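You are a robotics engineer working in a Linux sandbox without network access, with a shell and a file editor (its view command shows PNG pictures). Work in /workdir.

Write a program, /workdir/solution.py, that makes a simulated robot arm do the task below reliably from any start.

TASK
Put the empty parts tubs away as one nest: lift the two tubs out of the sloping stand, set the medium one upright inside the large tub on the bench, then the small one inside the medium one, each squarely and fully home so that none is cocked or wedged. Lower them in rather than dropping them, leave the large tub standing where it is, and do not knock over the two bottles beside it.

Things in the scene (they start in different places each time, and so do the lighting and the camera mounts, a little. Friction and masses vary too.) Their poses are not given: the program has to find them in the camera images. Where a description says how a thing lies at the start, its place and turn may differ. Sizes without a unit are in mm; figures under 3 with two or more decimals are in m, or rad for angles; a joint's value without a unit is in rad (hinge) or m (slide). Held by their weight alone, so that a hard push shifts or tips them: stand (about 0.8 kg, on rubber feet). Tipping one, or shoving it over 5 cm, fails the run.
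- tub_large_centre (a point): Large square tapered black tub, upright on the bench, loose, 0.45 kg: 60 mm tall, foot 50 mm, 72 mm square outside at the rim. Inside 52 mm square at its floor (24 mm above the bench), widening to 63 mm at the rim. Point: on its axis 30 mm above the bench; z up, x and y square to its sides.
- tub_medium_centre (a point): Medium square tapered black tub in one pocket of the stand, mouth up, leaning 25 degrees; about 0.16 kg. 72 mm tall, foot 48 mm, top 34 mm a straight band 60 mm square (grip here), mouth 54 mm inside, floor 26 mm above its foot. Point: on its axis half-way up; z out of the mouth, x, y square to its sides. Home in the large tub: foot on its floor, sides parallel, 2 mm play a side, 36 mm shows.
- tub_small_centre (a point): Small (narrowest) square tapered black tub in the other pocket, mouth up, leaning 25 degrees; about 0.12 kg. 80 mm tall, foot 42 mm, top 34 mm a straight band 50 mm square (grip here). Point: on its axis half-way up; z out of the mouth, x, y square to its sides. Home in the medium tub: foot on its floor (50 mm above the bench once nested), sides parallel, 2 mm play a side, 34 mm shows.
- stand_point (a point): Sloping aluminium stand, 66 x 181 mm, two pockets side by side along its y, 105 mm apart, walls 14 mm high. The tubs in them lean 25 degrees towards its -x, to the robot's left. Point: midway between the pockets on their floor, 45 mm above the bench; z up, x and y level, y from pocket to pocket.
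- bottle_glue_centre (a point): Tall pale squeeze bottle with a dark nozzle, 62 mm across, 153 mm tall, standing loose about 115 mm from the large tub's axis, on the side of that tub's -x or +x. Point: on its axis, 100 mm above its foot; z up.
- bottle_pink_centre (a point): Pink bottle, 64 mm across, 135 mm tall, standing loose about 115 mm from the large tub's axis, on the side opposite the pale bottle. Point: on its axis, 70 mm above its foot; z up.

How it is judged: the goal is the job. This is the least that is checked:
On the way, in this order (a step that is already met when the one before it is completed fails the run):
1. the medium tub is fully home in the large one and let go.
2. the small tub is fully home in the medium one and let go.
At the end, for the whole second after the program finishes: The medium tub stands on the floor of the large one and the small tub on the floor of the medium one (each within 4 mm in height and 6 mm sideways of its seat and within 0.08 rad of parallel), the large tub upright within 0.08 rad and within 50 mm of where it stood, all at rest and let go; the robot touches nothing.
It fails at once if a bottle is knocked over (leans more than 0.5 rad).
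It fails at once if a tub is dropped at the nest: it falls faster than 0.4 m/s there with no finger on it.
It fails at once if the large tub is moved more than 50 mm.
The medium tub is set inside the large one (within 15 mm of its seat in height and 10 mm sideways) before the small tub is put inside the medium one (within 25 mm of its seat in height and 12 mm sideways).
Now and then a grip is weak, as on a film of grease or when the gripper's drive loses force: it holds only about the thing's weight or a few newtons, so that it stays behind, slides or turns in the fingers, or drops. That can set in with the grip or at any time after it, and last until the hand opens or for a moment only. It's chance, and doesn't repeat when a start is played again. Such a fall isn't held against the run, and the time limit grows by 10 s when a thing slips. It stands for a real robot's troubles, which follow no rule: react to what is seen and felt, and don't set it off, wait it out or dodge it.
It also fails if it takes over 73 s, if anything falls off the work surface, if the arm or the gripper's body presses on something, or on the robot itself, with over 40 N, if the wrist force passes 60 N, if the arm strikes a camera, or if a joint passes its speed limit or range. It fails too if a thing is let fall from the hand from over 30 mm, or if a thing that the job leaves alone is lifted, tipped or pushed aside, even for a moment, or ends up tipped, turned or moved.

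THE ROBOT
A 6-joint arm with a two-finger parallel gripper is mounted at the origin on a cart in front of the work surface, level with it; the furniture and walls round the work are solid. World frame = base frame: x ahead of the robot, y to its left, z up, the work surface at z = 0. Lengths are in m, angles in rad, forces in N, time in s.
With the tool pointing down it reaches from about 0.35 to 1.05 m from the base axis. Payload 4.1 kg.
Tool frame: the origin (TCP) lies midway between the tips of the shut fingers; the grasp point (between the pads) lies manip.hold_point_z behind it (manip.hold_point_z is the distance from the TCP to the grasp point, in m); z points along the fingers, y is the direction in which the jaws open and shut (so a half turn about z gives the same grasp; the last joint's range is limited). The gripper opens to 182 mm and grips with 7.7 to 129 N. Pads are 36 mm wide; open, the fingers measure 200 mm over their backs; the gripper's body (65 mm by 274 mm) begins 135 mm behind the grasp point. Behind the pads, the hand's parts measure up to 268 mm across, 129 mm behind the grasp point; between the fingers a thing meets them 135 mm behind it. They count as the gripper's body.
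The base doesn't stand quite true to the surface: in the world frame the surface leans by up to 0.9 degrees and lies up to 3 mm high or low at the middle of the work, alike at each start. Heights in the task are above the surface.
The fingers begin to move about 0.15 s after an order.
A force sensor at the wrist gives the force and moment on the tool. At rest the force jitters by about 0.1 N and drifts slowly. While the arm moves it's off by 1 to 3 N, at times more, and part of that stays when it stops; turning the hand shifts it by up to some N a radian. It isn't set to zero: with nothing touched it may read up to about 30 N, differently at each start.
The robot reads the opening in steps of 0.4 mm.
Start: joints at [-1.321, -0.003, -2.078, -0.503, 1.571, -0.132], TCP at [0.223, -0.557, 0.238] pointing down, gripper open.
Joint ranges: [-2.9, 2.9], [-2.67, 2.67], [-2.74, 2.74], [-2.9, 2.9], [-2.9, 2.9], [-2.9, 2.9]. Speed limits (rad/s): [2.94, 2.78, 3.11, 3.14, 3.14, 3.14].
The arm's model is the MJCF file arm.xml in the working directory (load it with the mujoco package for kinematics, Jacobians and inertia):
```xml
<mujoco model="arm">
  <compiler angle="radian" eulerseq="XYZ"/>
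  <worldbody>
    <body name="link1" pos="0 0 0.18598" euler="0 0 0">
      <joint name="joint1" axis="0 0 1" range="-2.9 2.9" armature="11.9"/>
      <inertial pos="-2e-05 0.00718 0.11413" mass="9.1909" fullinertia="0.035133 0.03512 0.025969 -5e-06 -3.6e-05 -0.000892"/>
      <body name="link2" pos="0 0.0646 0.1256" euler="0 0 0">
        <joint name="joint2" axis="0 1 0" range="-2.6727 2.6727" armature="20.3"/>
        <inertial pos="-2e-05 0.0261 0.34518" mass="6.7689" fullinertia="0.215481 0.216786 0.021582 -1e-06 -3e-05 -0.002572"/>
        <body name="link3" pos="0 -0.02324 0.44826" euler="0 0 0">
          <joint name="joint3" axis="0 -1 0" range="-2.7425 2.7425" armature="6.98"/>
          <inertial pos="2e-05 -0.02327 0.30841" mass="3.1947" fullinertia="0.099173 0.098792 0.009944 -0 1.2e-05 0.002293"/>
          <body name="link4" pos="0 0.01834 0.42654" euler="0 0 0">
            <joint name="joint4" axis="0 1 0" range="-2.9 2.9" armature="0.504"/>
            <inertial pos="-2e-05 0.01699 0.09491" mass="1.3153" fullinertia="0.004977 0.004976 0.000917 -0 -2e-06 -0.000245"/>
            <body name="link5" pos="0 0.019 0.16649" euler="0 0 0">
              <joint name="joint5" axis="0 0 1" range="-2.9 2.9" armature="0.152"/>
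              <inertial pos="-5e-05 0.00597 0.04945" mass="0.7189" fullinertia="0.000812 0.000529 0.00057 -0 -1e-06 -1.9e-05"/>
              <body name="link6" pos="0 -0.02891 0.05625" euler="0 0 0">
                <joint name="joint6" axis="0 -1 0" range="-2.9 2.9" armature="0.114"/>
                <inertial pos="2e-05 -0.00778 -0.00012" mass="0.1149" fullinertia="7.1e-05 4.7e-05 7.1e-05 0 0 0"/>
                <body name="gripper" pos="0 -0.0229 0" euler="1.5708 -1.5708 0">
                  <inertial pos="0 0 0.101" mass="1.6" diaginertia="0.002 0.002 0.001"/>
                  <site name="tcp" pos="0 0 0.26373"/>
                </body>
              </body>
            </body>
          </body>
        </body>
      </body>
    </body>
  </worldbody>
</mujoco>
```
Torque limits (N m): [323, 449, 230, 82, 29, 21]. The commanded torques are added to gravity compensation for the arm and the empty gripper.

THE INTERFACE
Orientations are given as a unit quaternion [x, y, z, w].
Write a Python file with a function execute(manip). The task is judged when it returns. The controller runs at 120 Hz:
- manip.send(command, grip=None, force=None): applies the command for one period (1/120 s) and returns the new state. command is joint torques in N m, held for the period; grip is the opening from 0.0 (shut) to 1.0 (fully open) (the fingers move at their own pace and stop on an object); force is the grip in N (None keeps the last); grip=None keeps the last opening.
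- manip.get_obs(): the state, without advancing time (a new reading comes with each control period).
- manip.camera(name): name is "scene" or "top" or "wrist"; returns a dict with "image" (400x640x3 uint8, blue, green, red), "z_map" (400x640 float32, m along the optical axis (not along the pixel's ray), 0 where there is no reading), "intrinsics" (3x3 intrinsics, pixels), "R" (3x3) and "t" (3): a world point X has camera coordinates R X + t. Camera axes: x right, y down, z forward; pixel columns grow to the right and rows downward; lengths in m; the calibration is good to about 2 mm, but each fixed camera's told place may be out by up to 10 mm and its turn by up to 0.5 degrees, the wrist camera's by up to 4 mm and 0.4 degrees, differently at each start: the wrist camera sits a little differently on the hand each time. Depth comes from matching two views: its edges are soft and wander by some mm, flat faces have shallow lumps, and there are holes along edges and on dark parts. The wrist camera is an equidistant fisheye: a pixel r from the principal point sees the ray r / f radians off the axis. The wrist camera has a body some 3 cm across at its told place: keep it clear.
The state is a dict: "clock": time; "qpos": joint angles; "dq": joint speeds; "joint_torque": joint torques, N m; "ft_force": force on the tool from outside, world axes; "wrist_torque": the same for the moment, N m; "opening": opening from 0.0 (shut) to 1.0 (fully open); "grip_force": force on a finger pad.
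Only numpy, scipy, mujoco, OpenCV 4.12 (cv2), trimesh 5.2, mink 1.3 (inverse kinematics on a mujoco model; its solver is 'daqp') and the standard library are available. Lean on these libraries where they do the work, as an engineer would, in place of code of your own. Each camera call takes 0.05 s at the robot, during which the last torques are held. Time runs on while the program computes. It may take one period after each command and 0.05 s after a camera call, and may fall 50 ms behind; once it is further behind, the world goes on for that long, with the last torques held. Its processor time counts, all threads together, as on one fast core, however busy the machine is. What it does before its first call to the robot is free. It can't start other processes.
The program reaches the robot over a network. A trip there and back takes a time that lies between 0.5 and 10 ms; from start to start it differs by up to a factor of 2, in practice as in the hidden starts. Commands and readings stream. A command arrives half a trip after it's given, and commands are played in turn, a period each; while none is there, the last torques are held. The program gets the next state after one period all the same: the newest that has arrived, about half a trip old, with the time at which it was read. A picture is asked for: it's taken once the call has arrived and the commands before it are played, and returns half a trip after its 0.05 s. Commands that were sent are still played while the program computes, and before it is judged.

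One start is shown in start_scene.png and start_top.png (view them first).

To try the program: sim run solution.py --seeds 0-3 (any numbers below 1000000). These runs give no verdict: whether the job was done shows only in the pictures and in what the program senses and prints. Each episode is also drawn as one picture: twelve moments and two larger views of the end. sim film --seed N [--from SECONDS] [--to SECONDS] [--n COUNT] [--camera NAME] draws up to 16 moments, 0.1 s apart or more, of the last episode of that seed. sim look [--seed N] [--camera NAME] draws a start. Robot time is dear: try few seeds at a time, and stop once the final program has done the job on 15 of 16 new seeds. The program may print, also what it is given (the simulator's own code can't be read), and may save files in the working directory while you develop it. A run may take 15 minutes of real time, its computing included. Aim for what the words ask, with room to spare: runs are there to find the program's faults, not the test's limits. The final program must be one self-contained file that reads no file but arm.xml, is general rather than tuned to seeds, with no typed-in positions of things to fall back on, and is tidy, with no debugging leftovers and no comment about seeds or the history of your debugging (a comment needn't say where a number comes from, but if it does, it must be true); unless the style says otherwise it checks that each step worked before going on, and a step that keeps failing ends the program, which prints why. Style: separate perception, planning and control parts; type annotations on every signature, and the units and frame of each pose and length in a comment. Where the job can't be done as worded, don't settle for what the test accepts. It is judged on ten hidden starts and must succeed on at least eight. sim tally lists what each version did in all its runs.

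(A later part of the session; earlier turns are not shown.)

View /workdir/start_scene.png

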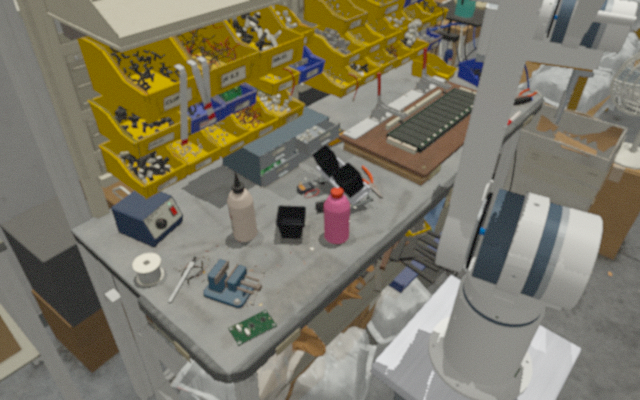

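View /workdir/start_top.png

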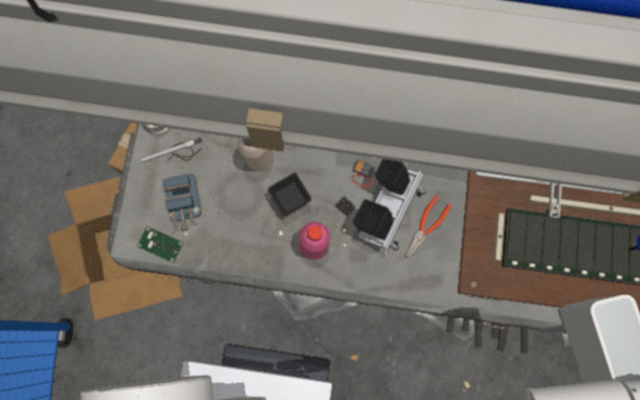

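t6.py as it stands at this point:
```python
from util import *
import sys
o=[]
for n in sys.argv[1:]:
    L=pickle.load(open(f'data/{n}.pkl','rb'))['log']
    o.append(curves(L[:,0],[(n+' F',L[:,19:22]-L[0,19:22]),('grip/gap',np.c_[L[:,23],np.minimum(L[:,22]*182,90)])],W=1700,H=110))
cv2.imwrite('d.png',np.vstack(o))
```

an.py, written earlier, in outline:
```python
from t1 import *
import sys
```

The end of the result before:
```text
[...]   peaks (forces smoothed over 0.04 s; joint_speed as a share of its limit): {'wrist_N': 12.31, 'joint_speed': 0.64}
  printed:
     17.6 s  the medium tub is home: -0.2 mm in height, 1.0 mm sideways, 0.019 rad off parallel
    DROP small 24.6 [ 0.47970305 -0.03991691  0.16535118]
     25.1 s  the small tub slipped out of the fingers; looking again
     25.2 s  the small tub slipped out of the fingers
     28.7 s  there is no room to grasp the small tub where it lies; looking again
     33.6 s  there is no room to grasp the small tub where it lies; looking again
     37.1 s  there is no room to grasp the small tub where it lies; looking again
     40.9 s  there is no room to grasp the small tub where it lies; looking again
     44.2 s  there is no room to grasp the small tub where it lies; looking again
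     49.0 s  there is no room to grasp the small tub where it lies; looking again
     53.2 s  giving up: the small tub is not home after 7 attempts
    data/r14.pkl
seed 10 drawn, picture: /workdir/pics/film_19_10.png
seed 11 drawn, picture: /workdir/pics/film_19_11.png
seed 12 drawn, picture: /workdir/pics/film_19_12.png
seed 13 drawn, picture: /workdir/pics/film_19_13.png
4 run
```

```bash
cd /workdir; python t6.py r8 r9 r10 r11 r15; for r in r10 r15; do echo $r; python an.py $r | cut -c1-170|head -32; cp a.png a_$r.png; done; echo r11;python an.py r11 | cut -c1-170
```

View /workdir/a.png

View /workdir/d.png

View /workdir/pics/film_15_7.png

```text
r10
4 t2.6 large 0.96 [ 0.4795 -0.2051 -0.0006] [0.0069 0.0001 1.    ] yaw 36.1 hand [0.0297 0.1252 0.3006] [ 0.0069 -0.0001 -1.    ]
4 t2.6 medium 0.92 [ 0.5091 -0.0572  0.0419] [-0.036   0.3953  0.9179] yaw 6.9 hand [ 0.0593 -0.0228  0.2582] [-0.0359 -0.3953 -0.9178]
4 t2.6 small 0.95 [ 0.6116 -0.0416  0.0397] [-0.0398  0.4097  0.9113] yaw 5.5 hand [ 0.1618 -0.0383  0.2603] [-0.0398 -0.4097 -0.9113]
5 t5.2 medium 0.99 [ 0.5094 -0.0573  0.0423] [-0.0493  0.4133  0.9092] yaw 7.1 hand [-0.0006  0.0003  0.1057] [ 0.028  -0.0112 -0.9995]
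6 t8.1 medium 0.98 [ 0.5082 -0.0443  0.0748] [-0.0506  0.4234  0.9045] yaw 7.2 hand [-0.0009 -0.0001  0.0459] [ 0.0118 -0.0001 -0.9999]
7 t11.1 medium 0.97 [ 0.479  -0.2045  0.0896] [ 0.0136 -0.0087  0.9999] yaw 36.1 hand [ 0.0001 -0.0002  0.0458] [ 0.0007 -0.0003 -1.    ]
7 t11.1 large 1.00 [ 0.4786 -0.2047 -0.0006] [0.0069 0.0001 1.    ] yaw 36.0 hand [-0.0013 -0.0001  0.136 ] [ 0.0118 -0.0005 -0.9999]
8 t13.3 medium 0.97 [ 0.479  -0.2043  0.0236] [ 0.0102 -0.0064  0.9999] yaw 36.0 hand [ 0.0006 -0.0002  0.0457] [-0.0068 -0.0002 -1.    ]
9 t14.5 medium 0.97 [ 0.4789 -0.2038  0.0233] [ 0.0134 -0.0154  0.9998] yaw 36.0 hand [0.001  0.0003 0.1058] [-0.0156 -0.0031 -0.9999]
9 t14.5 large 0.99 [ 0.4787 -0.2047 -0.0006] [0.0069 0.0001 1.    ] yaw 36.3 hand [ 0.0003 -0.0003  0.1298] [ 0.0008  0.0008 -1.    ]
10 t18.1 small 0.90 [ 0.6104 -0.0418  0.0399] [-0.0318  0.4212  0.9064] yaw 7.2 hand [-0.0267  0.0004  0.115 ] [ 0.43   -0.0115 -0.9028]
11 t20.9 small 0.99 [ 0.6092 -0.0272  0.0716] [-0.0389  0.4194  0.9069] yaw 7.4 hand [-0.026   0.      0.0559] [ 0.4163  0.     -0.9092]
12 t24.1 small 0.99 [ 0.4902 -0.1962  0.1152] [ 0.0017 -0.0047  1.    ] yaw 36.0 hand [-0.0255  0.      0.0561] [ 0.4093  0.     -0.9124]
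12 t24.1 large 0.25 [ 0.4766 -0.2078 -0.0006] [0.0069 0.0001 1.    ] yaw 33.8 hand [-0.0893  0.002   0.1543] [ 0.4157 -0.0008 -0.9095]
13 t24.6 small 0.98 [ 0.4907 -0.1957  0.1153] [ 0.0069 -0.0002  1.    ] yaw 36.0 hand [-0.0254 -0.      0.0561] [ 0.4092  0.     -0.9125]
13 t24.6 large 0.06 [ 0.4757 -0.2115 -0.0006] [0.0069 0.0001 1.    ] yaw 39.1 hand [-0.0919  0.0044  0.1534] [ 0.4093 -0.0002 -0.9124]
14 t25.1 small 0.98 [ 0.4906 -0.1958  0.1152] [0.0089 0.0013 1.    ] yaw 36.0 hand [-0.0257  0.      0.056 ] [ 0.4114  0.0001 -0.9114]
14 t25.1 large 0.42 [ 0.4765 -0.208  -0.0006] [0.0069 0.0001 1.    ] yaw 33.7 hand [-0.0894  0.002   0.1545] [ 0.4093 -0.0002 -0.9124]
15 t25.7 small 0.98 [ 0.4905 -0.1965  0.1153] [ 0.005  -0.0017  1.    ] yaw 35.9 hand [-0.0253  0.      0.0561] [ 0.407   0.0001 -0.9134]
15 t25.7 large 0.14 [ 0.4752 -0.2129 -0.0006] [0.0069 0.0001 1.    ] yaw 39.3 hand [-0.0923  0.0048  0.1532] [ 0.4093 -0.0002 -0.9124]
16 t26.2 small 0.99 [ 0.491  -0.1951  0.1153] [0.0115 0.0031 0.9999] yaw 36.1 hand [-0.0258  0.      0.0559] [ 0.4143  0.0001 -0.9101]
16 t26.2 large 0.01 [ 0.4778 -0.2144 -0.0006] [0.0069 0.0001 1.    ] yaw 36.1 hand [-0.0928  0.0084  0.1529] [ 0.4093 -0.0002 -0.9124]
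18 t30.2 small 0.96 [ 0.4938 -0.1958  0.0845] [-0.5651 -0.4092  0.7163] yaw 36.8 hand [0.0439 0.1158 0.2155] [-0.5652  0.4091 -0.7163]
18 t30.2 large 0.92 [ 0.48   -0.2047 -0.0007] [0.0069 0.0001 1.    ] yaw 36.4 hand [0.0301 0.1247 0.3007] [ 0.0069 -0.0002 -1.    ]
19 t33.3 small 0.96 [ 0.4929 -0.1961  0.0851] [-0.575  -0.414   0.7056] yaw 35.9 hand [-0.     -0.0002  0.1129] [-0.0157 -0.0024 -0.9999]
20 t36.1 small 0.98 [ 0.492  -0.1965  0.1149] [-0.5685 -0.4094  0.7135] yaw 35.9 hand [-0.001  -0.0001  0.054 ] [ 0.0104 -0.0001 -0.9999]
21 t38.4 small 0.96 [ 0.4813 -0.2034  0.1148] [ 0.0056 -0.0023  1.    ] yaw 36.1 hand [-0.0001 -0.0001  0.0544] [ 0.0088 -0.0001 -1.    ]
21 t38.4 large 0.98 [ 0.4796 -0.2045 -0.0006] [0.0069 0.0001 1.    ] yaw 36.1 hand [-0.0028  0.0003  0.1698] [ 0.0112 -0.0013 -0.9999]
22 t38.9 small 0.98 [ 0.4813 -0.2039  0.116 ] [0.0097 0.0036 0.9999] yaw 35.9 hand [-0.0006 -0.0002  0.0545] [ 0.0165 -0.0001 -0.9999]
23 t41.2 small 0.97 [ 0.4806 -0.2043  0.0495] [0.0066 0.0012 1.    ] yaw 35.8 hand [-0.0006 -0.0002  0.0544] [ 0.0168 -0.0001 -0.9999]
24 t42.3 small 0.97 [ 0.4817 -0.2039  0.0492] [-0.003  -0.0037  1.    ] yaw 36.5 hand [0.0003 0.0004 0.1144] [ 0.0061 -0.0021 -1.    ]
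24 t42.3 large 0.99 [ 0.4797 -0.2047 -0.0007] [0.0069 0.0001 1.    ] yaw 36.0 hand [-0.0023  0.0001  0.1643] [ 0.0163  0.0006 -0.9999]
r15
4 t2.6 large 0.96 [ 0.5064 -0.1986  0.0017] [ 0.0114 -0.0045  0.9999] yaw 68.8 hand [0.0565 0.1186 0.2983] [ 0.0113  0.0044 -0.9999]
4 t2.6 medium 0.92 [0.5717 0.0052 0.0444] [0.0515 0.3978 0.916 ] yaw 83.7 hand [ 0.1219 -0.0851  0.2556] [ 0.0516 -0.3978 -0.916 ]
4 t2.6 small 0.88 [0.4695 0.0187 0.0441] [0.0488 0.4086 0.9114] yaw 85.9 hand [ 0.0197 -0.0987  0.2559] [ 0.0488 -0.4086 -0.9114]
5 t6.5 medium 0.95 [0.5728 0.0053 0.0434] [-0.0029  0.4228  0.9062] yaw 85.2 hand [-0.042  -0.0005  0.1115] [ 0.5981 -0.0215 -0.8011]
6 t9.4 medium 0.97 [0.5727 0.0198 0.0754] [0.033  0.4191 0.9073] yaw 84.4 hand [-0.0434 -0.      0.0488] [ 0.67   -0.0001 -0.7423]
7 t14.3 medium 0.97 [ 0.506  -0.1999  0.092 ] [0.0175 0.0114 0.9998] yaw 68.8 hand [-0.0441 -0.0001  0.0478] [ 0.6823 -0.0002 -0.7311]
7 t14.3 large 0.33 [ 0.506  -0.1984  0.0019] [ 0.0114 -0.0045  0.9999] yaw 70.2 hand [-0.1035  0.0004  0.1157] [ 0.6697 -0.0001 -0.7426]
8 t14.8 medium 0.97 [ 0.5065 -0.1984  0.0915] [ 0.0096 -0.0108  0.9999] yaw 68.8 hand [-0.0438 -0.0002  0.0482] [ 0.6767 -0.0003 -0.7363]
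8 t14.8 large 0.66 [ 0.5084 -0.1933  0.002 ] [ 0.0114 -0.0045  0.9999] yaw 68.8 hand [-0.1009  0.001   0.1174] [ 0.6815 -0.0009 -0.7319]
9 t15.3 medium 0.97 [ 0.5072 -0.1987  0.0921] [0.0129 0.0029 0.9999] yaw 68.7 hand [-0.0443 -0.0002  0.0479] [ 0.6843 -0.0003 -0.7292]
9 t15.3 large 0.25 [ 0.5061 -0.1984  0.0018] [ 0.0114 -0.0045  0.9999] yaw 69.4 hand [-0.1057 -0.0004  0.1141] [ 0.6789  0.001  -0.7342]
10 t15.8 medium 0.95 [ 0.5054 -0.1999  0.0914] [0.019  0.011  0.9998] yaw 68.8 hand [-0.0448 -0.0002  0.0471] [ 0.6947 -0.0004 -0.7193]
10 t15.8 large 0.29 [ 0.5119 -0.1847  0.0021] [ 0.0114 -0.0045  0.9999] yaw 68.6 hand [-0.0936  0.0016  0.1236] [ 0.6822 -0.0019 -0.7312]
11 t16.3 medium 0.96 [ 0.5063 -0.1988  0.0915] [ 0.0124 -0.0036  0.9999] yaw 68.8 hand [-0.0447 -0.0003  0.0471] [ 0.6946 -0.0004 -0.7194]
11 t16.3 large 0.34 [ 0.506  -0.1984  0.0022] [ 0.0114 -0.0045  0.9999] yaw 69.7 hand [-0.1065  0.0005  0.1116] [ 0.6938 -0.001  -0.7202]
13 t23.6 small 0.89 [0.4693 0.0186 0.0445] [0.0537 0.4102 0.9104] yaw 85.8 hand [ 0.0194 -0.0985  0.2556] [ 0.0538 -0.4104 -0.9103]
13 t23.6 medium 0.93 [ 0.5094 -0.1936  0.0257] [ 0.0079 -0.0221  0.9997] yaw 69.0 hand [0.0595 0.1137 0.2743] [ 0.0079  0.0219 -0.9997]
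13 t23.6 large 0.96 [ 0.5078 -0.1958  0.0019] [ 0.0114 -0.0045  0.9999] yaw 69.1 hand [0.0579 0.116  0.298 ] [ 0.0114  0.0042 -0.9999]
14 t24.9 small 0.96 [0.4681 0.0184 0.0442] [0.0571 0.445  0.8937] yaw 84.1 hand [-0.0001 -0.0012  0.1145] [ 0.039   0.0012 -0.9992]
15 t27.7 small 0.98 [0.4698 0.0327 0.0757] [0.0572 0.4446 0.8939] yaw 84.1 hand [ 0.0002 -0.0001  0.0542] [-0.0005 -0.0001 -1.    ]
17 t32.4 small 0.97 [ 0.4519 -0.0633  0.0236] [-0.8671 -0.4877  0.1016] yaw 13.4 hand [ 0.0021 -0.0168  0.2764] [-0.8672  0.4876 -0.1014]
17 t32.4 large 0.96 [ 0.5078 -0.1958  0.002 ] [ 0.0114 -0.0045  0.9999] yaw 69.3 hand [0.0579 0.1158 0.298 ] [ 0.0112  0.0046 -0.9999]
19 t37.2 small 0.96 [ 0.4519 -0.0634  0.0233] [-0.8676 -0.4868  0.1013] yaw 13.9 hand [ 0.0021 -0.0167  0.2767] [-0.8677  0.4866 -0.1011]
19 t37.2 large 0.97 [ 0.5078 -0.1958  0.002 ] [ 0.0114 -0.0045  0.9999] yaw 69.2 hand [0.058  0.1158 0.298 ] [ 0.0112  0.0046 -0.9999]
21 t42.3 small 0.97 [ 0.4519 -0.0634  0.0237] [-0.8674 -0.4885  0.0952] yaw 12.3 hand [ 0.0021 -0.0167  0.2763] [-0.8674  0.4884 -0.0951]
21 t42.3 large 0.95 [ 0.5077 -0.1958  0.002 ] [ 0.0114 -0.0045  0.9999] yaw 69.2 hand [0.0579 0.1157 0.2981] [ 0.0113  0.0046 -0.9999]
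23 t49.1 small 0.97 [ 0.4519 -0.0633  0.0235] [-0.8664 -0.4892  0.1006] yaw 13.2 hand [ 0.0021 -0.0168  0.2765] [-0.8665  0.489  -0.1004]
23 t49.1 large 0.97 [ 0.5078 -0.1959  0.002 ] [ 0.0114 -0.0045  0.9999] yaw 69.1 hand [0.0579 0.1158 0.298 ] [ 0.0112  0.0046 -0.9999]
25 t53.4 small 0.97 [ 0.4519 -0.0633  0.0234] [-0.8669 -0.4882  0.101 ] yaw 14.3 hand [ 0.0021 -0.0168  0.2766] [-0.8669  0.4881 -0.1008]
25 t53.4 large 0.97 [ 0.5078 -0.1959  0.002 ] [ 0.0114 -0.0045  0.9999] yaw 69.2 hand [0.0579 0.1158 0.298 ] [ 0.0113  0.0046 -0.9999]
27 t58.1 small 0.96 [ 0.452  -0.0633  0.0235] [-0.8676 -0.4872  0.1   ] yaw 12.6 hand [ 0.0021 -0.0168  0.2765] [-0.8676  0.4871 -0.0998]
27 t58.1 large 0.95 [ 0.5077 -0.1958  0.002 ] [ 0.0114 -0.0045  0.9999] yaw 69.2 hand [0.0579 0.1157 0.2981] [ 0.0113  0.0046 -0.9999]
r11
4 t2.6 large 0.84 [ 0.5024 -0.1977 -0.0003] [ 0.0594 -0.0389  0.9975] yaw 14.8 hand [0.0526 0.1177 0.3003] [ 0.0593  0.0389 -0.9975]
4 t2.6 medium 0.92 [ 0.5987 -0.0027  0.0423] [0.128  0.4597 0.8788] yaw 75.1 hand [ 0.1489 -0.0773  0.2577] [ 0.128  -0.4597 -0.8788]
4 t2.6 small 0.78 [0.4981 0.0326 0.0473] [0.1625 0.4021 0.901 ] yaw 74.5 hand [ 0.0482 -0.1126  0.2527] [ 0.1625 -0.4021 -0.901 ]
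5 t10.6 medium 0.88 [ 0.6027 -0.0003  0.0424] [0.1087 0.3996 0.9102] yaw 75.0 hand [ 0.0536 -0.0033  0.0677] [-0.9874  0.0035 -0.1583]
6 t13.4 medium 0.00 [0.6071 0.0154 0.074 ] [0.1102 0.4057 0.9074] yaw 75.0 hand [ 0.0548 -0.      0.0043] [-0.9967  0.     -0.0811]
8 t18.3 small 0.81 [0.4988 0.0321 0.0416] [0.1303 0.3827 0.9146] yaw 75.3 hand [ 0.049  -0.112   0.2584] [ 0.1304 -0.3828 -0.9146]
8 t18.3 medium 0.93 [ 0.599  -0.0014  0.0415] [0.1252 0.432  0.8931] yaw 75.5 hand [ 0.1491 -0.0784  0.2586] [ 0.1253 -0.4322 -0.893 ]
8 t18.3 large 0.80 [ 0.5049 -0.1999 -0.0008] [0.0144 0.0001 0.9999] yaw 14.8 hand [0.055  0.12   0.3007] [ 0.0144 -0.0003 -0.9999]
10 t23.6 small 0.87 [0.4989 0.0298 0.0397] [0.1209 0.4086 0.9046] yaw 75.8 hand [ 0.049  -0.1097  0.2603] [ 0.121  -0.4088 -0.9046]
10 t23.6 medium 0.95 [ 0.5989 -0.0018  0.0413] [0.1292 0.4433 0.887 ] yaw 75.5 hand [ 0.1491 -0.0781  0.2587] [ 0.1293 -0.4434 -0.8869]
10 t23.6 large 0.81 [ 0.5048 -0.1998 -0.0007] [0.0144 0.0001 0.9999] yaw 14.7 hand [0.0549 0.1199 0.3007] [ 0.0144 -0.0003 -0.9999]
11 t25.2 medium 0.83 [0.6011 0.0011 0.0409] [0.1066 0.4026 0.9092] yaw 75.7 hand [-0.0209 -0.0031  0.1081] [ 0.4114  0.0501 -0.9101]
12 t28.1 medium 0.91 [0.6052 0.0169 0.0719] [0.1184 0.3993 0.9092] yaw 75.4 hand [-0.0229 -0.      0.0483] [ 0.4335 -0.0001 -0.9012]
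13 t31.8 medium 0.98 [ 0.5089 -0.2139  0.0892] [ 0.0151 -0.0022  0.9999] yaw 14.8 hand [-0.0231 -0.0001  0.0483] [ 0.4353 -0.0002 -0.9003]
13 t31.8 large 0.99 [ 0.506  -0.1993 -0.0015] [0.0144 0.0001 0.9999] yaw 14.2 hand [-0.0755 -0.0023  0.1238] [ 0.4331 -0.0001 -0.9013]
14 t32.3 medium 0.99 [ 0.5087 -0.2131  0.0885] [ 0.017  -0.0053  0.9998] yaw 14.8 hand [-0.0232 -0.0001  0.0482] [ 0.4378 -0.0002 -0.8991]
14 t32.3 large 0.97 [ 0.5055 -0.199  -0.0013] [0.0144 0.0001 0.9999] yaw 13.3 hand [-0.0749 -0.002   0.1231] [ 0.4325  0.001  -0.9016]
15 t32.8 medium 0.99 [ 0.5093 -0.2123  0.0887] [ 0.0141 -0.0031  0.9999] yaw 14.9 hand [-0.0232 -0.0001  0.0482] [ 0.4367 -0.0003 -0.8996]
15 t32.8 large 0.99 [ 0.5056 -0.199  -0.0014] [0.0144 0.0001 0.9999] yaw 12.9 hand [-0.0745 -0.001   0.1236] [ 0.434  -0.0014 -0.9009]
16 t33.3 medium 0.99 [ 0.5093 -0.2123  0.0887] [ 0.0141 -0.0028  0.9999] yaw 14.9 hand [-0.0232 -0.0001  0.0482] [ 0.4364 -0.0004 -0.8998]
16 t33.3 large 1.00 [ 0.5063 -0.1991 -0.0012] [0.0144 0.0001 0.9999] yaw 14.4 hand [-0.0742 -0.0017  0.1235] [ 0.434  -0.0014 -0.9009]
17 t33.8 medium 0.99 [ 0.5093 -0.2123  0.0887] [ 0.0143 -0.0033  0.9999] yaw 14.9 hand [-0.0232 -0.0001  0.0482] [ 0.4369 -0.0004 -0.8995]
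17 t33.8 large 0.99 [ 0.5059 -0.199  -0.0013] [0.0144 0.0001 0.9999] yaw 13.8 hand [-0.0744 -0.0013  0.1235] [ 0.434  -0.0014 -0.9009]
19 t38.5 small 0.87 [0.499  0.0298 0.04  ] [0.1189 0.4043 0.9069] yaw 75.8 hand [ 0.0492 -0.1099  0.26  ] [ 0.1189 -0.4042 -0.9069]
19 t38.5 medium 0.76 [ 0.5088 -0.2185  0.0455] [-0.149   0.6303  0.7619] yaw 16.7 hand [0.059  0.1385 0.2546] [-0.149  -0.6302 -0.762 ]
19 t38.5 large 0.52 [ 0.4943 -0.1789  0.104 ] [ 0.2141 -0.3947 -0.8935] yaw 18.1 hand [0.0445 0.0988 0.196 ] [0.2142 0.3946 0.8935]
20 t39.9 medium 0.64 [ 0.5119 -0.2193  0.0492] [-0.1926  0.6761  0.7112] yaw 16.1 hand [0.0916 0.3392 0.251 ] [-0.1922 -0.676  -0.7114]
20 t39.9 large 0.58 [ 0.5147 -0.2115  0.046 ] [-0.1979  0.6243  0.7557] yaw 17.0 hand [0.0943 0.3313 0.2542] [-0.1975 -0.6242 -0.7559]
21 t41.7 medium 0.87 [ 0.6788 -0.3623  0.0538] [ 0.9801 -0.0239  0.1969] yaw 85.2 hand [0.2591 0.0824 0.2459] [ 0.9801  0.0237 -0.1973]
21 t41.7 large 0.84 [ 0.7016 -0.32    0.0661] [ 0.1906 -0.9604  0.2033] yaw 16.9 hand [0.2818 0.0401 0.2336] [ 0.1907  0.9603 -0.2035]
```

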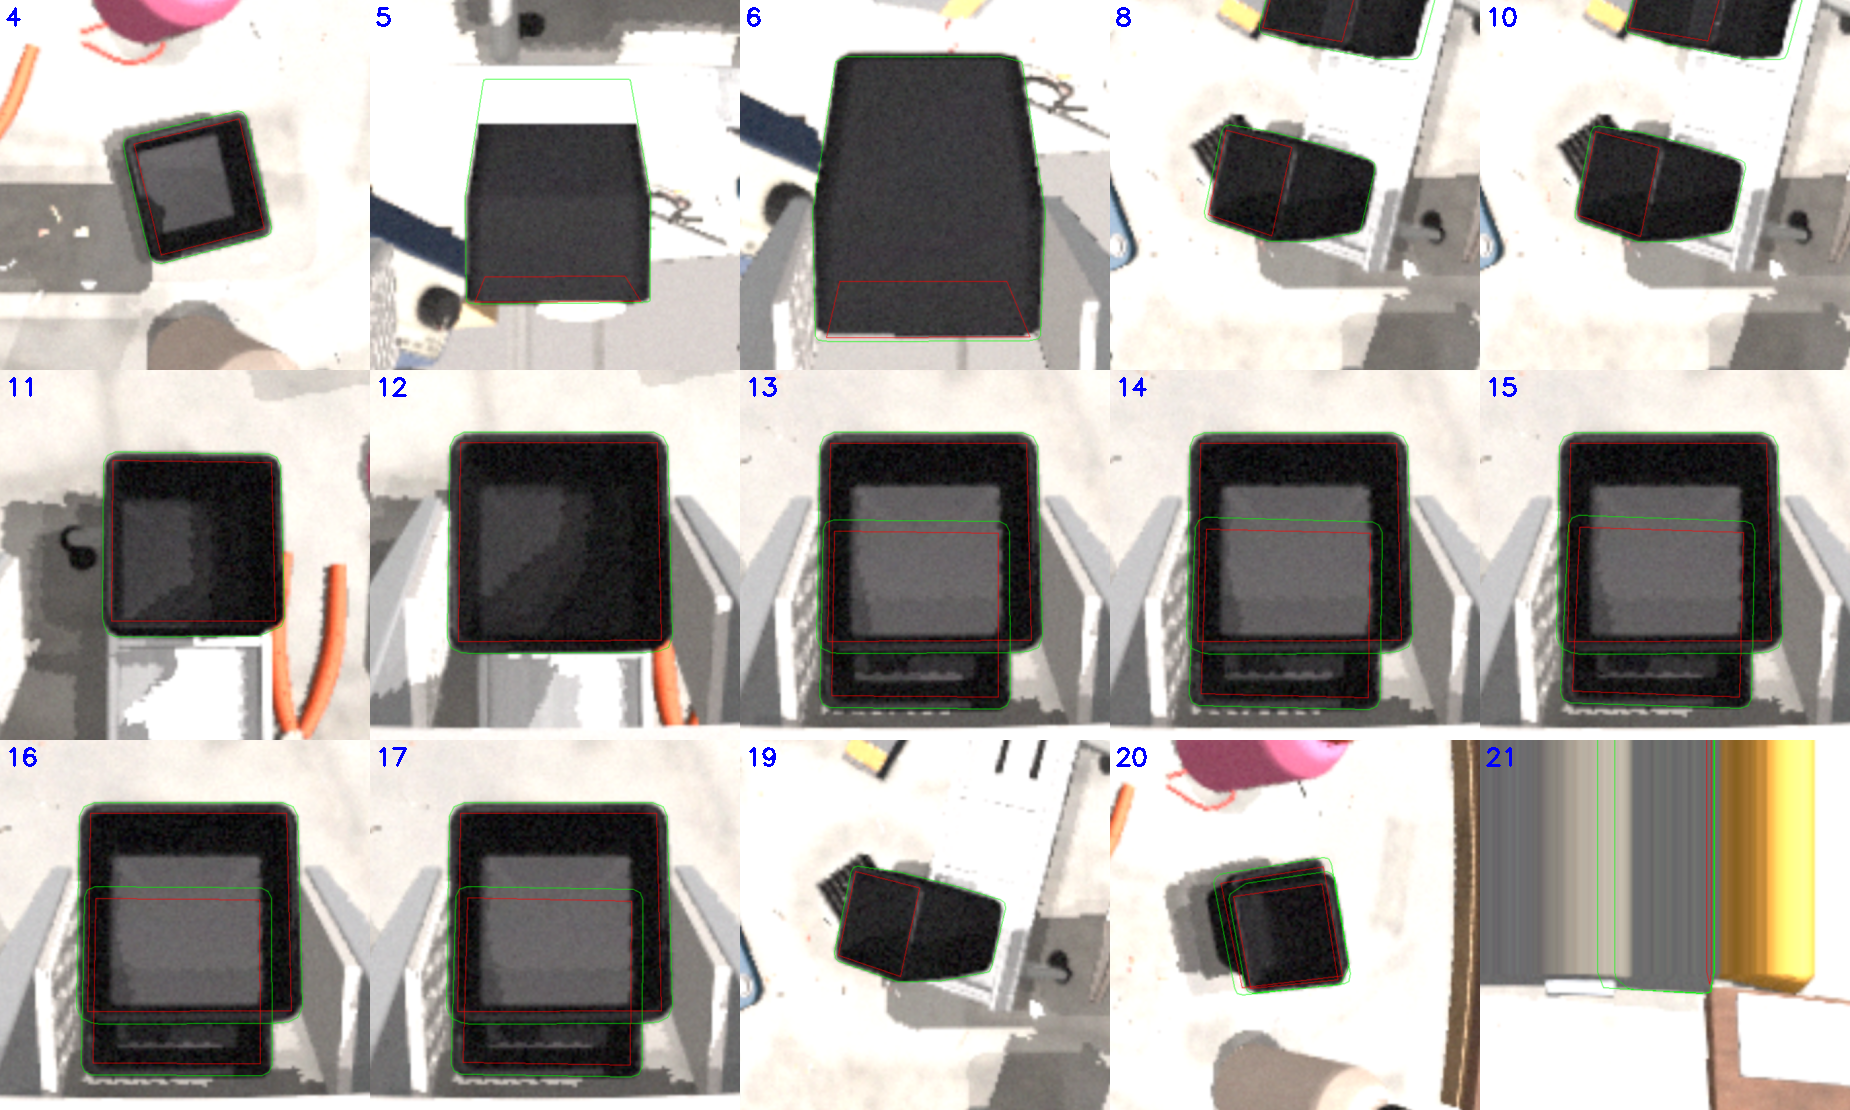

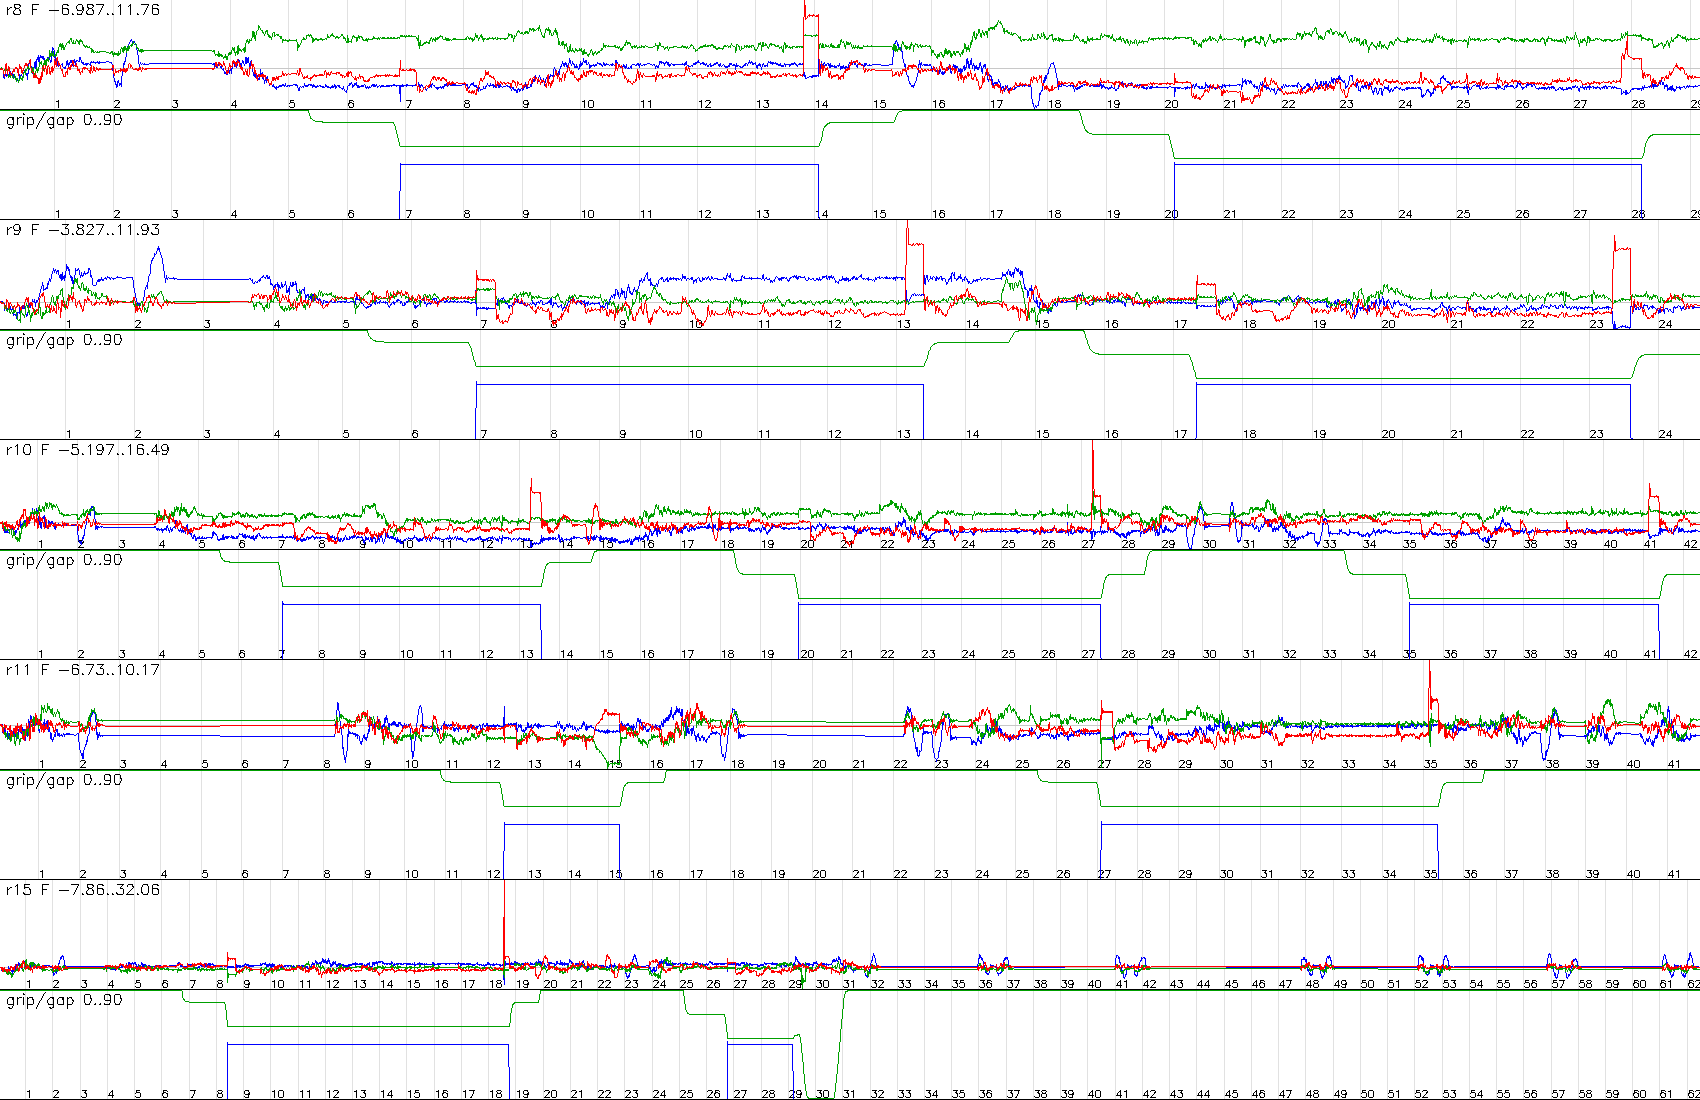

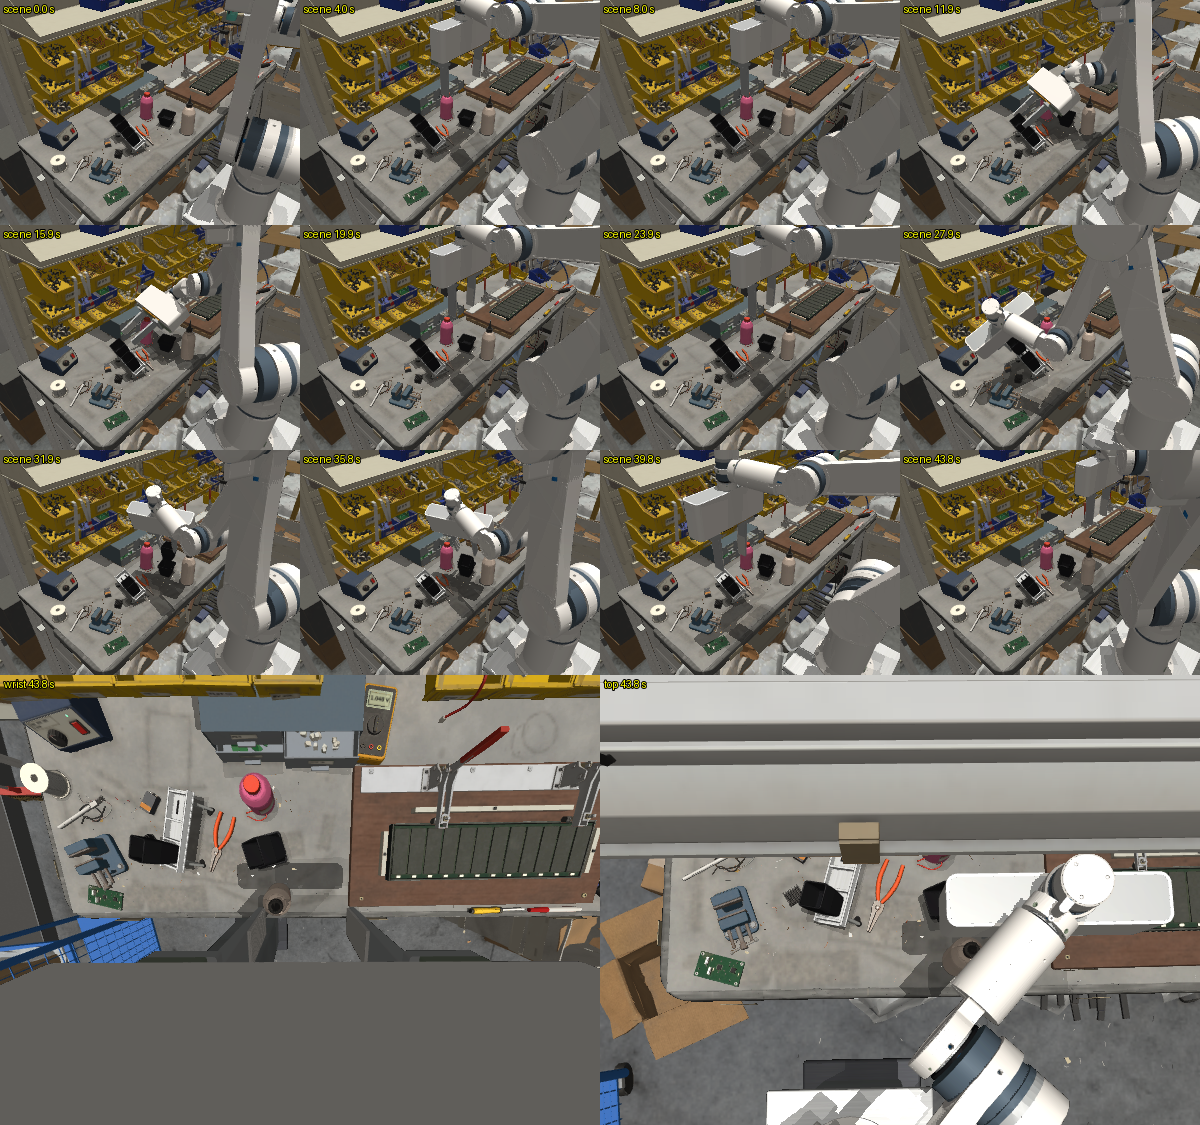

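```bash
cd /workdir; cat > t11.py <<'E'
from an import *
def scene(r,ia,ib,nested=()):
    d=load(r);fa,fb=d['F'](ia),d['F'](ib);T={}
    for s,nm,g,o,fr,p,sc in sorted([x for x in d['fits'] if x[0]==ib],key=lambda x:x[6]): T[TB[nm]]=p
    T[S.LARGE]=fb.refine_large(T[S.LARGE],S.without(T,S.LARGE)).pose
    if S.MEDIUM not in T: T[S.MEDIUM]=S.seat_of(S.MEDIUM,T)
    ov=S.View(d['shots'][0][2],False,np.zeros(3));room=ov.points[ov.solid()];room=room[(room[:,0]>.3)&(np.linalg.norm(room[:,:2]-[.223,-.557],axis=1)>.2)]
    return d,S.Scene(d['b'],S.find_obstacles([fa.view,fb.view],room,d['b'],T),T)
def why(sc,t,grips,tg):
    s=S.Planner(K,sc,t);l=sc.tubs[t]
    for k,p in enumerate(S.quarter_turns(l)):
      for x in grips:
        ih=S.grip_pose(t,*x);tool=p@np.linalg.inv(ih)
        if tool[2,2]>-.5: continue
        tools=[S.shifted(tool,s._lift(t,l)),tool,S.backed_off(tool)];rm=np.array([s.clearance(tools,[b]).min() for b in S.hand_boxes(t.top+.02,.002)])
        q=s._reach(tools);m=''
        if q is not None and rm.min()>.5 and tg:
            try: c,tt=s.placement(t,ih,tg,q);m=c,s.route(q,S.hover_over(tt)@np.linalg.inv(ih),S.carrying_boxes(t,ih))[0]
            except S.StepFailed as e:m=e
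        lim=K.limit.copy();K.limit[:]=9;qq=K.solve(tool);K.limit[:]=lim
        print(k,round(np.degrees(x[0])),rm.round(1),q is not None,None if qq is None else qq.round(2),m)
def pic(sc):
    P=np.vstack([sc.obstacles]+[S.to_parent(p,t.shell) for t,p in sc.tubs.items()]);col=cv2.applyColorMap(np.clip(P[:,2]/.4*255,0,255).astype('u1'),cv2.COLORMAP_TURBO)[:,0];k=P[:,2]<.45
    return plot(P[k],col[k],(0,1),(.3,-.4),(.8,.35),.001,P[k,2])
if __name__=='__main__':
  d,sc=scene('r11',3,4);why(sc,S.MEDIUM,S.NESTING_GRIPS[:7],S.quarter_turns(S.seat_of(S.MEDIUM,sc.tubs)));ims=[pic(sc)]
  for r in('r15','r14'):
    d=load(r);n=len(d['shots']);d,sc=scene(r,n-2,n-1);print(r,sc.tubs[S.SMALL][:3,2:].T);why(sc,S.SMALL,S.TURNING_GRIPS[:5]+S.RIGHTING_GRIPS[:3],None);ims.append(pic(sc));cv2.imwrite(r+'.png',d['shots'][-1][2]['image'][:300])
    print([s[:2,3] for s in S.Planner(K,sc,S.SMALL)._free_spots()])
  a=np.hstack(ims);b=np.hstack([cv2.imread('r15.png'),cv2.imread('r14.png')]);cv2.imwrite('a.png',np.vstack([a,cv2.resize(b,(a.shape[1],350))]))
E
python t11.py
```

View /workdir/a.png

```text
0 0 [2.5 2.5 0.  0.7 0. ] False [ 0.13  0.37 -2.05 -0.65  1.12  2.01] 
0 12 [2.5 2.5 0.  1.6 0. ] False [ 0.04  0.32 -2.13 -0.78  1.3   1.89] 
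0 25 [2.5 2.5 0.  2.5 0. ] False [-0.06  0.27 -2.2  -0.88  1.51  1.77] 
0 40 [2.5 2.5 0.  2.5 0.1] True [-0.2   0.26 -2.25 -0.95  1.77  1.64] 
0 -12 [2.5 2.5 0.  0.4 0. ] False [ 0.21  0.44 -1.95 -0.44  0.95  2.15] 
0 -25 [2.5 2.5 0.  0.4 0. ] False [ 0.27  0.53 -1.8  -0.16  0.81  2.34] 
1 0 [0.  2.5 0.  0.  0. ] False [ 0.13  0.37 -2.05 -0.65  1.12  0.44] 
1 12 [0.  2.5 0.  0.  0. ] False [ 0.09  0.43 -1.84 -0.3   1.2   0.48] 
1 25 [0.  2.5 0.  0.  0. ] False [ 0.05  0.55 -1.59  0.03  1.29  0.51] 
1 40 [0.  0.2 0.  0.  0. ] False [ 0.01  0.72 -1.29  0.38  1.39  0.53] 
1 -12 [0.3 2.5 2.5 0.  1.9] True [ 0.17  0.38 -2.24 -1.03  1.04  0.38] 
1 -25 [0.3 2.5 2.5 2.5 2.5] True [ 0.21  0.5  -2.38 -1.53  0.96  0.28] 
1 -40 [0.3 2.5 2.5 2.5 2.5] True [ 0.24  0.81 -2.44 -2.2   0.9   0.12] 
2 0 [2.5 2.5 0.  1.1 0. ] False [ 0.13  0.37 -2.05 -0.65  1.12 -1.13] 
2 12 [2.5 2.5 0.  2.5 0. ] False [ 0.21  0.44 -1.95 -0.44  0.95 -0.99] 
2 25 [2.5 2.5 0.  2.5 0. ] False [ 0.27  0.53 -1.8  -0.16  0.81 -0.8 ] 
2 -12 [2.5 2.5 0.  1.1 0. ] False [ 0.04  0.32 -2.13 -0.78  1.3  -1.26] 
2 -25 [2.5 2.5 0.  1.1 0. ] False [-0.06  0.27 -2.2  -0.88  1.51 -1.37] 
2 -40 [2.5 2.5 0.  1.9 0.1] True [-0.2   0.26 -2.25 -0.95  1.77 -1.51] 
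3 0 [2.5 0.  0.  2.5 0. ] False [ 0.13  0.37 -2.05 -0.65  1.12 -2.71] 
3 12 [2.5 0.3 2.5 2.5 1.9] True [ 0.17  0.38 -2.24 -1.03  1.04 -2.76] 
3 25 [2.5 0.3 2.5 2.5 2.5] False [ 0.21  0.5  -2.38 -1.53  0.96 -2.86] 
3 40 [2.5 0.3 2.5 2.5 2.5] False [ 0.24  0.81 -2.44 -2.2   0.9  -3.02] 
3 -12 [2.5 0.  0.  0.  0. ] False [ 0.09  0.43 -1.84 -0.3   1.2  -2.66] 
3 -25 [2.5 0.  0.  0.  0. ] False [ 0.05  0.55 -1.59  0.03  1.29 -2.63] 
3 -40 [0.2 0.  0.  0.  0. ] False [ 0.01  0.72 -1.29  0.38  1.39 -2.61] 
r15 [[-0.8664 -0.4892  0.1006]
 [ 0.4519 -0.0633  0.0235]]
2 70 [2.5 0.  0.  2.5 2.5] False [-0.62  0.27 -2.84 -1.62  1.81 -1.11] 
2 85 [2.5 0.  0.  2.5 2.5] False [-0.43  0.12 -2.7  -1.21  1.58 -0.94] 
2 100 [2.5 0.  1.5 2.5 2.5] True [-0.29  0.12 -2.53 -0.86  1.39 -0.79] 
2 115 [2.5 0.  2.5 2.5 1.4] True [-0.19  0.22 -2.33 -0.53  1.26 -0.63] 
2 130 [2.5 0.  2.4 2.5 0. ] True [-0.11  0.37 -2.1  -0.2   1.16 -0.48] 
2 25 [2.5 0.  2.5 2.5 2.5] False [-1.21  1.16 -2.96 -2.27  2.58 -1.86] 
2 40 [2.5 0.  2.2 2.5 2.5] False [-1.04  1.07 -2.96 -2.45  2.34 -1.55] 
2 52 [2.5 0.  0.6 2.5 2.5] False [-0.88  0.74 -2.94 -2.2   2.13 -1.35] 
[array([ 0.4, -0.3]), array([ 0.47, -0.32]), array([ 0.54, -0.32]), array([0.4 , 0.13])]
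r14 [[ 0.8346 -0.545   0.0809]
 [ 0.5313 -0.1348  0.0208]]
1 70 [0.  2.5 0.  2.5 0. ] False [-0.42  0.45 -1.99 -0.6   1.59 -2.98] 
1 85 [0.  2.5 1.6 2.5 1.4] False [-0.4   0.42 -2.23 -1.07  1.55 -2.96] 
1 100 [0.  2.5 2.5 2.5 2.5] False [-0.37  0.54 -2.41 -1.62  1.5  -2.95] 
1 115 [0.  2.5 1.4 2.5 2.5] False [-0.34  0.83 -2.48 -2.24  1.43 -2.94] 
1 130 [0.  2.1 0.  2.5 2.5] False [-0.3   1.18 -2.41 -2.77  1.36 -2.96] 
1 40 [0.  2.5 0.  0.  0. ] False [-0.45  0.75 -1.4   0.21  1.65 -3.04] 
1 52 [0.  2.5 0.  0.7 0. ] False [-0.44  0.6  -1.65 -0.1   1.63 -3.01] 
[array([ 0.4, -0.3]), array([ 0.46, -0.32]), array([0.6 , 0.15]), array([0.4 , 0.12])]
```

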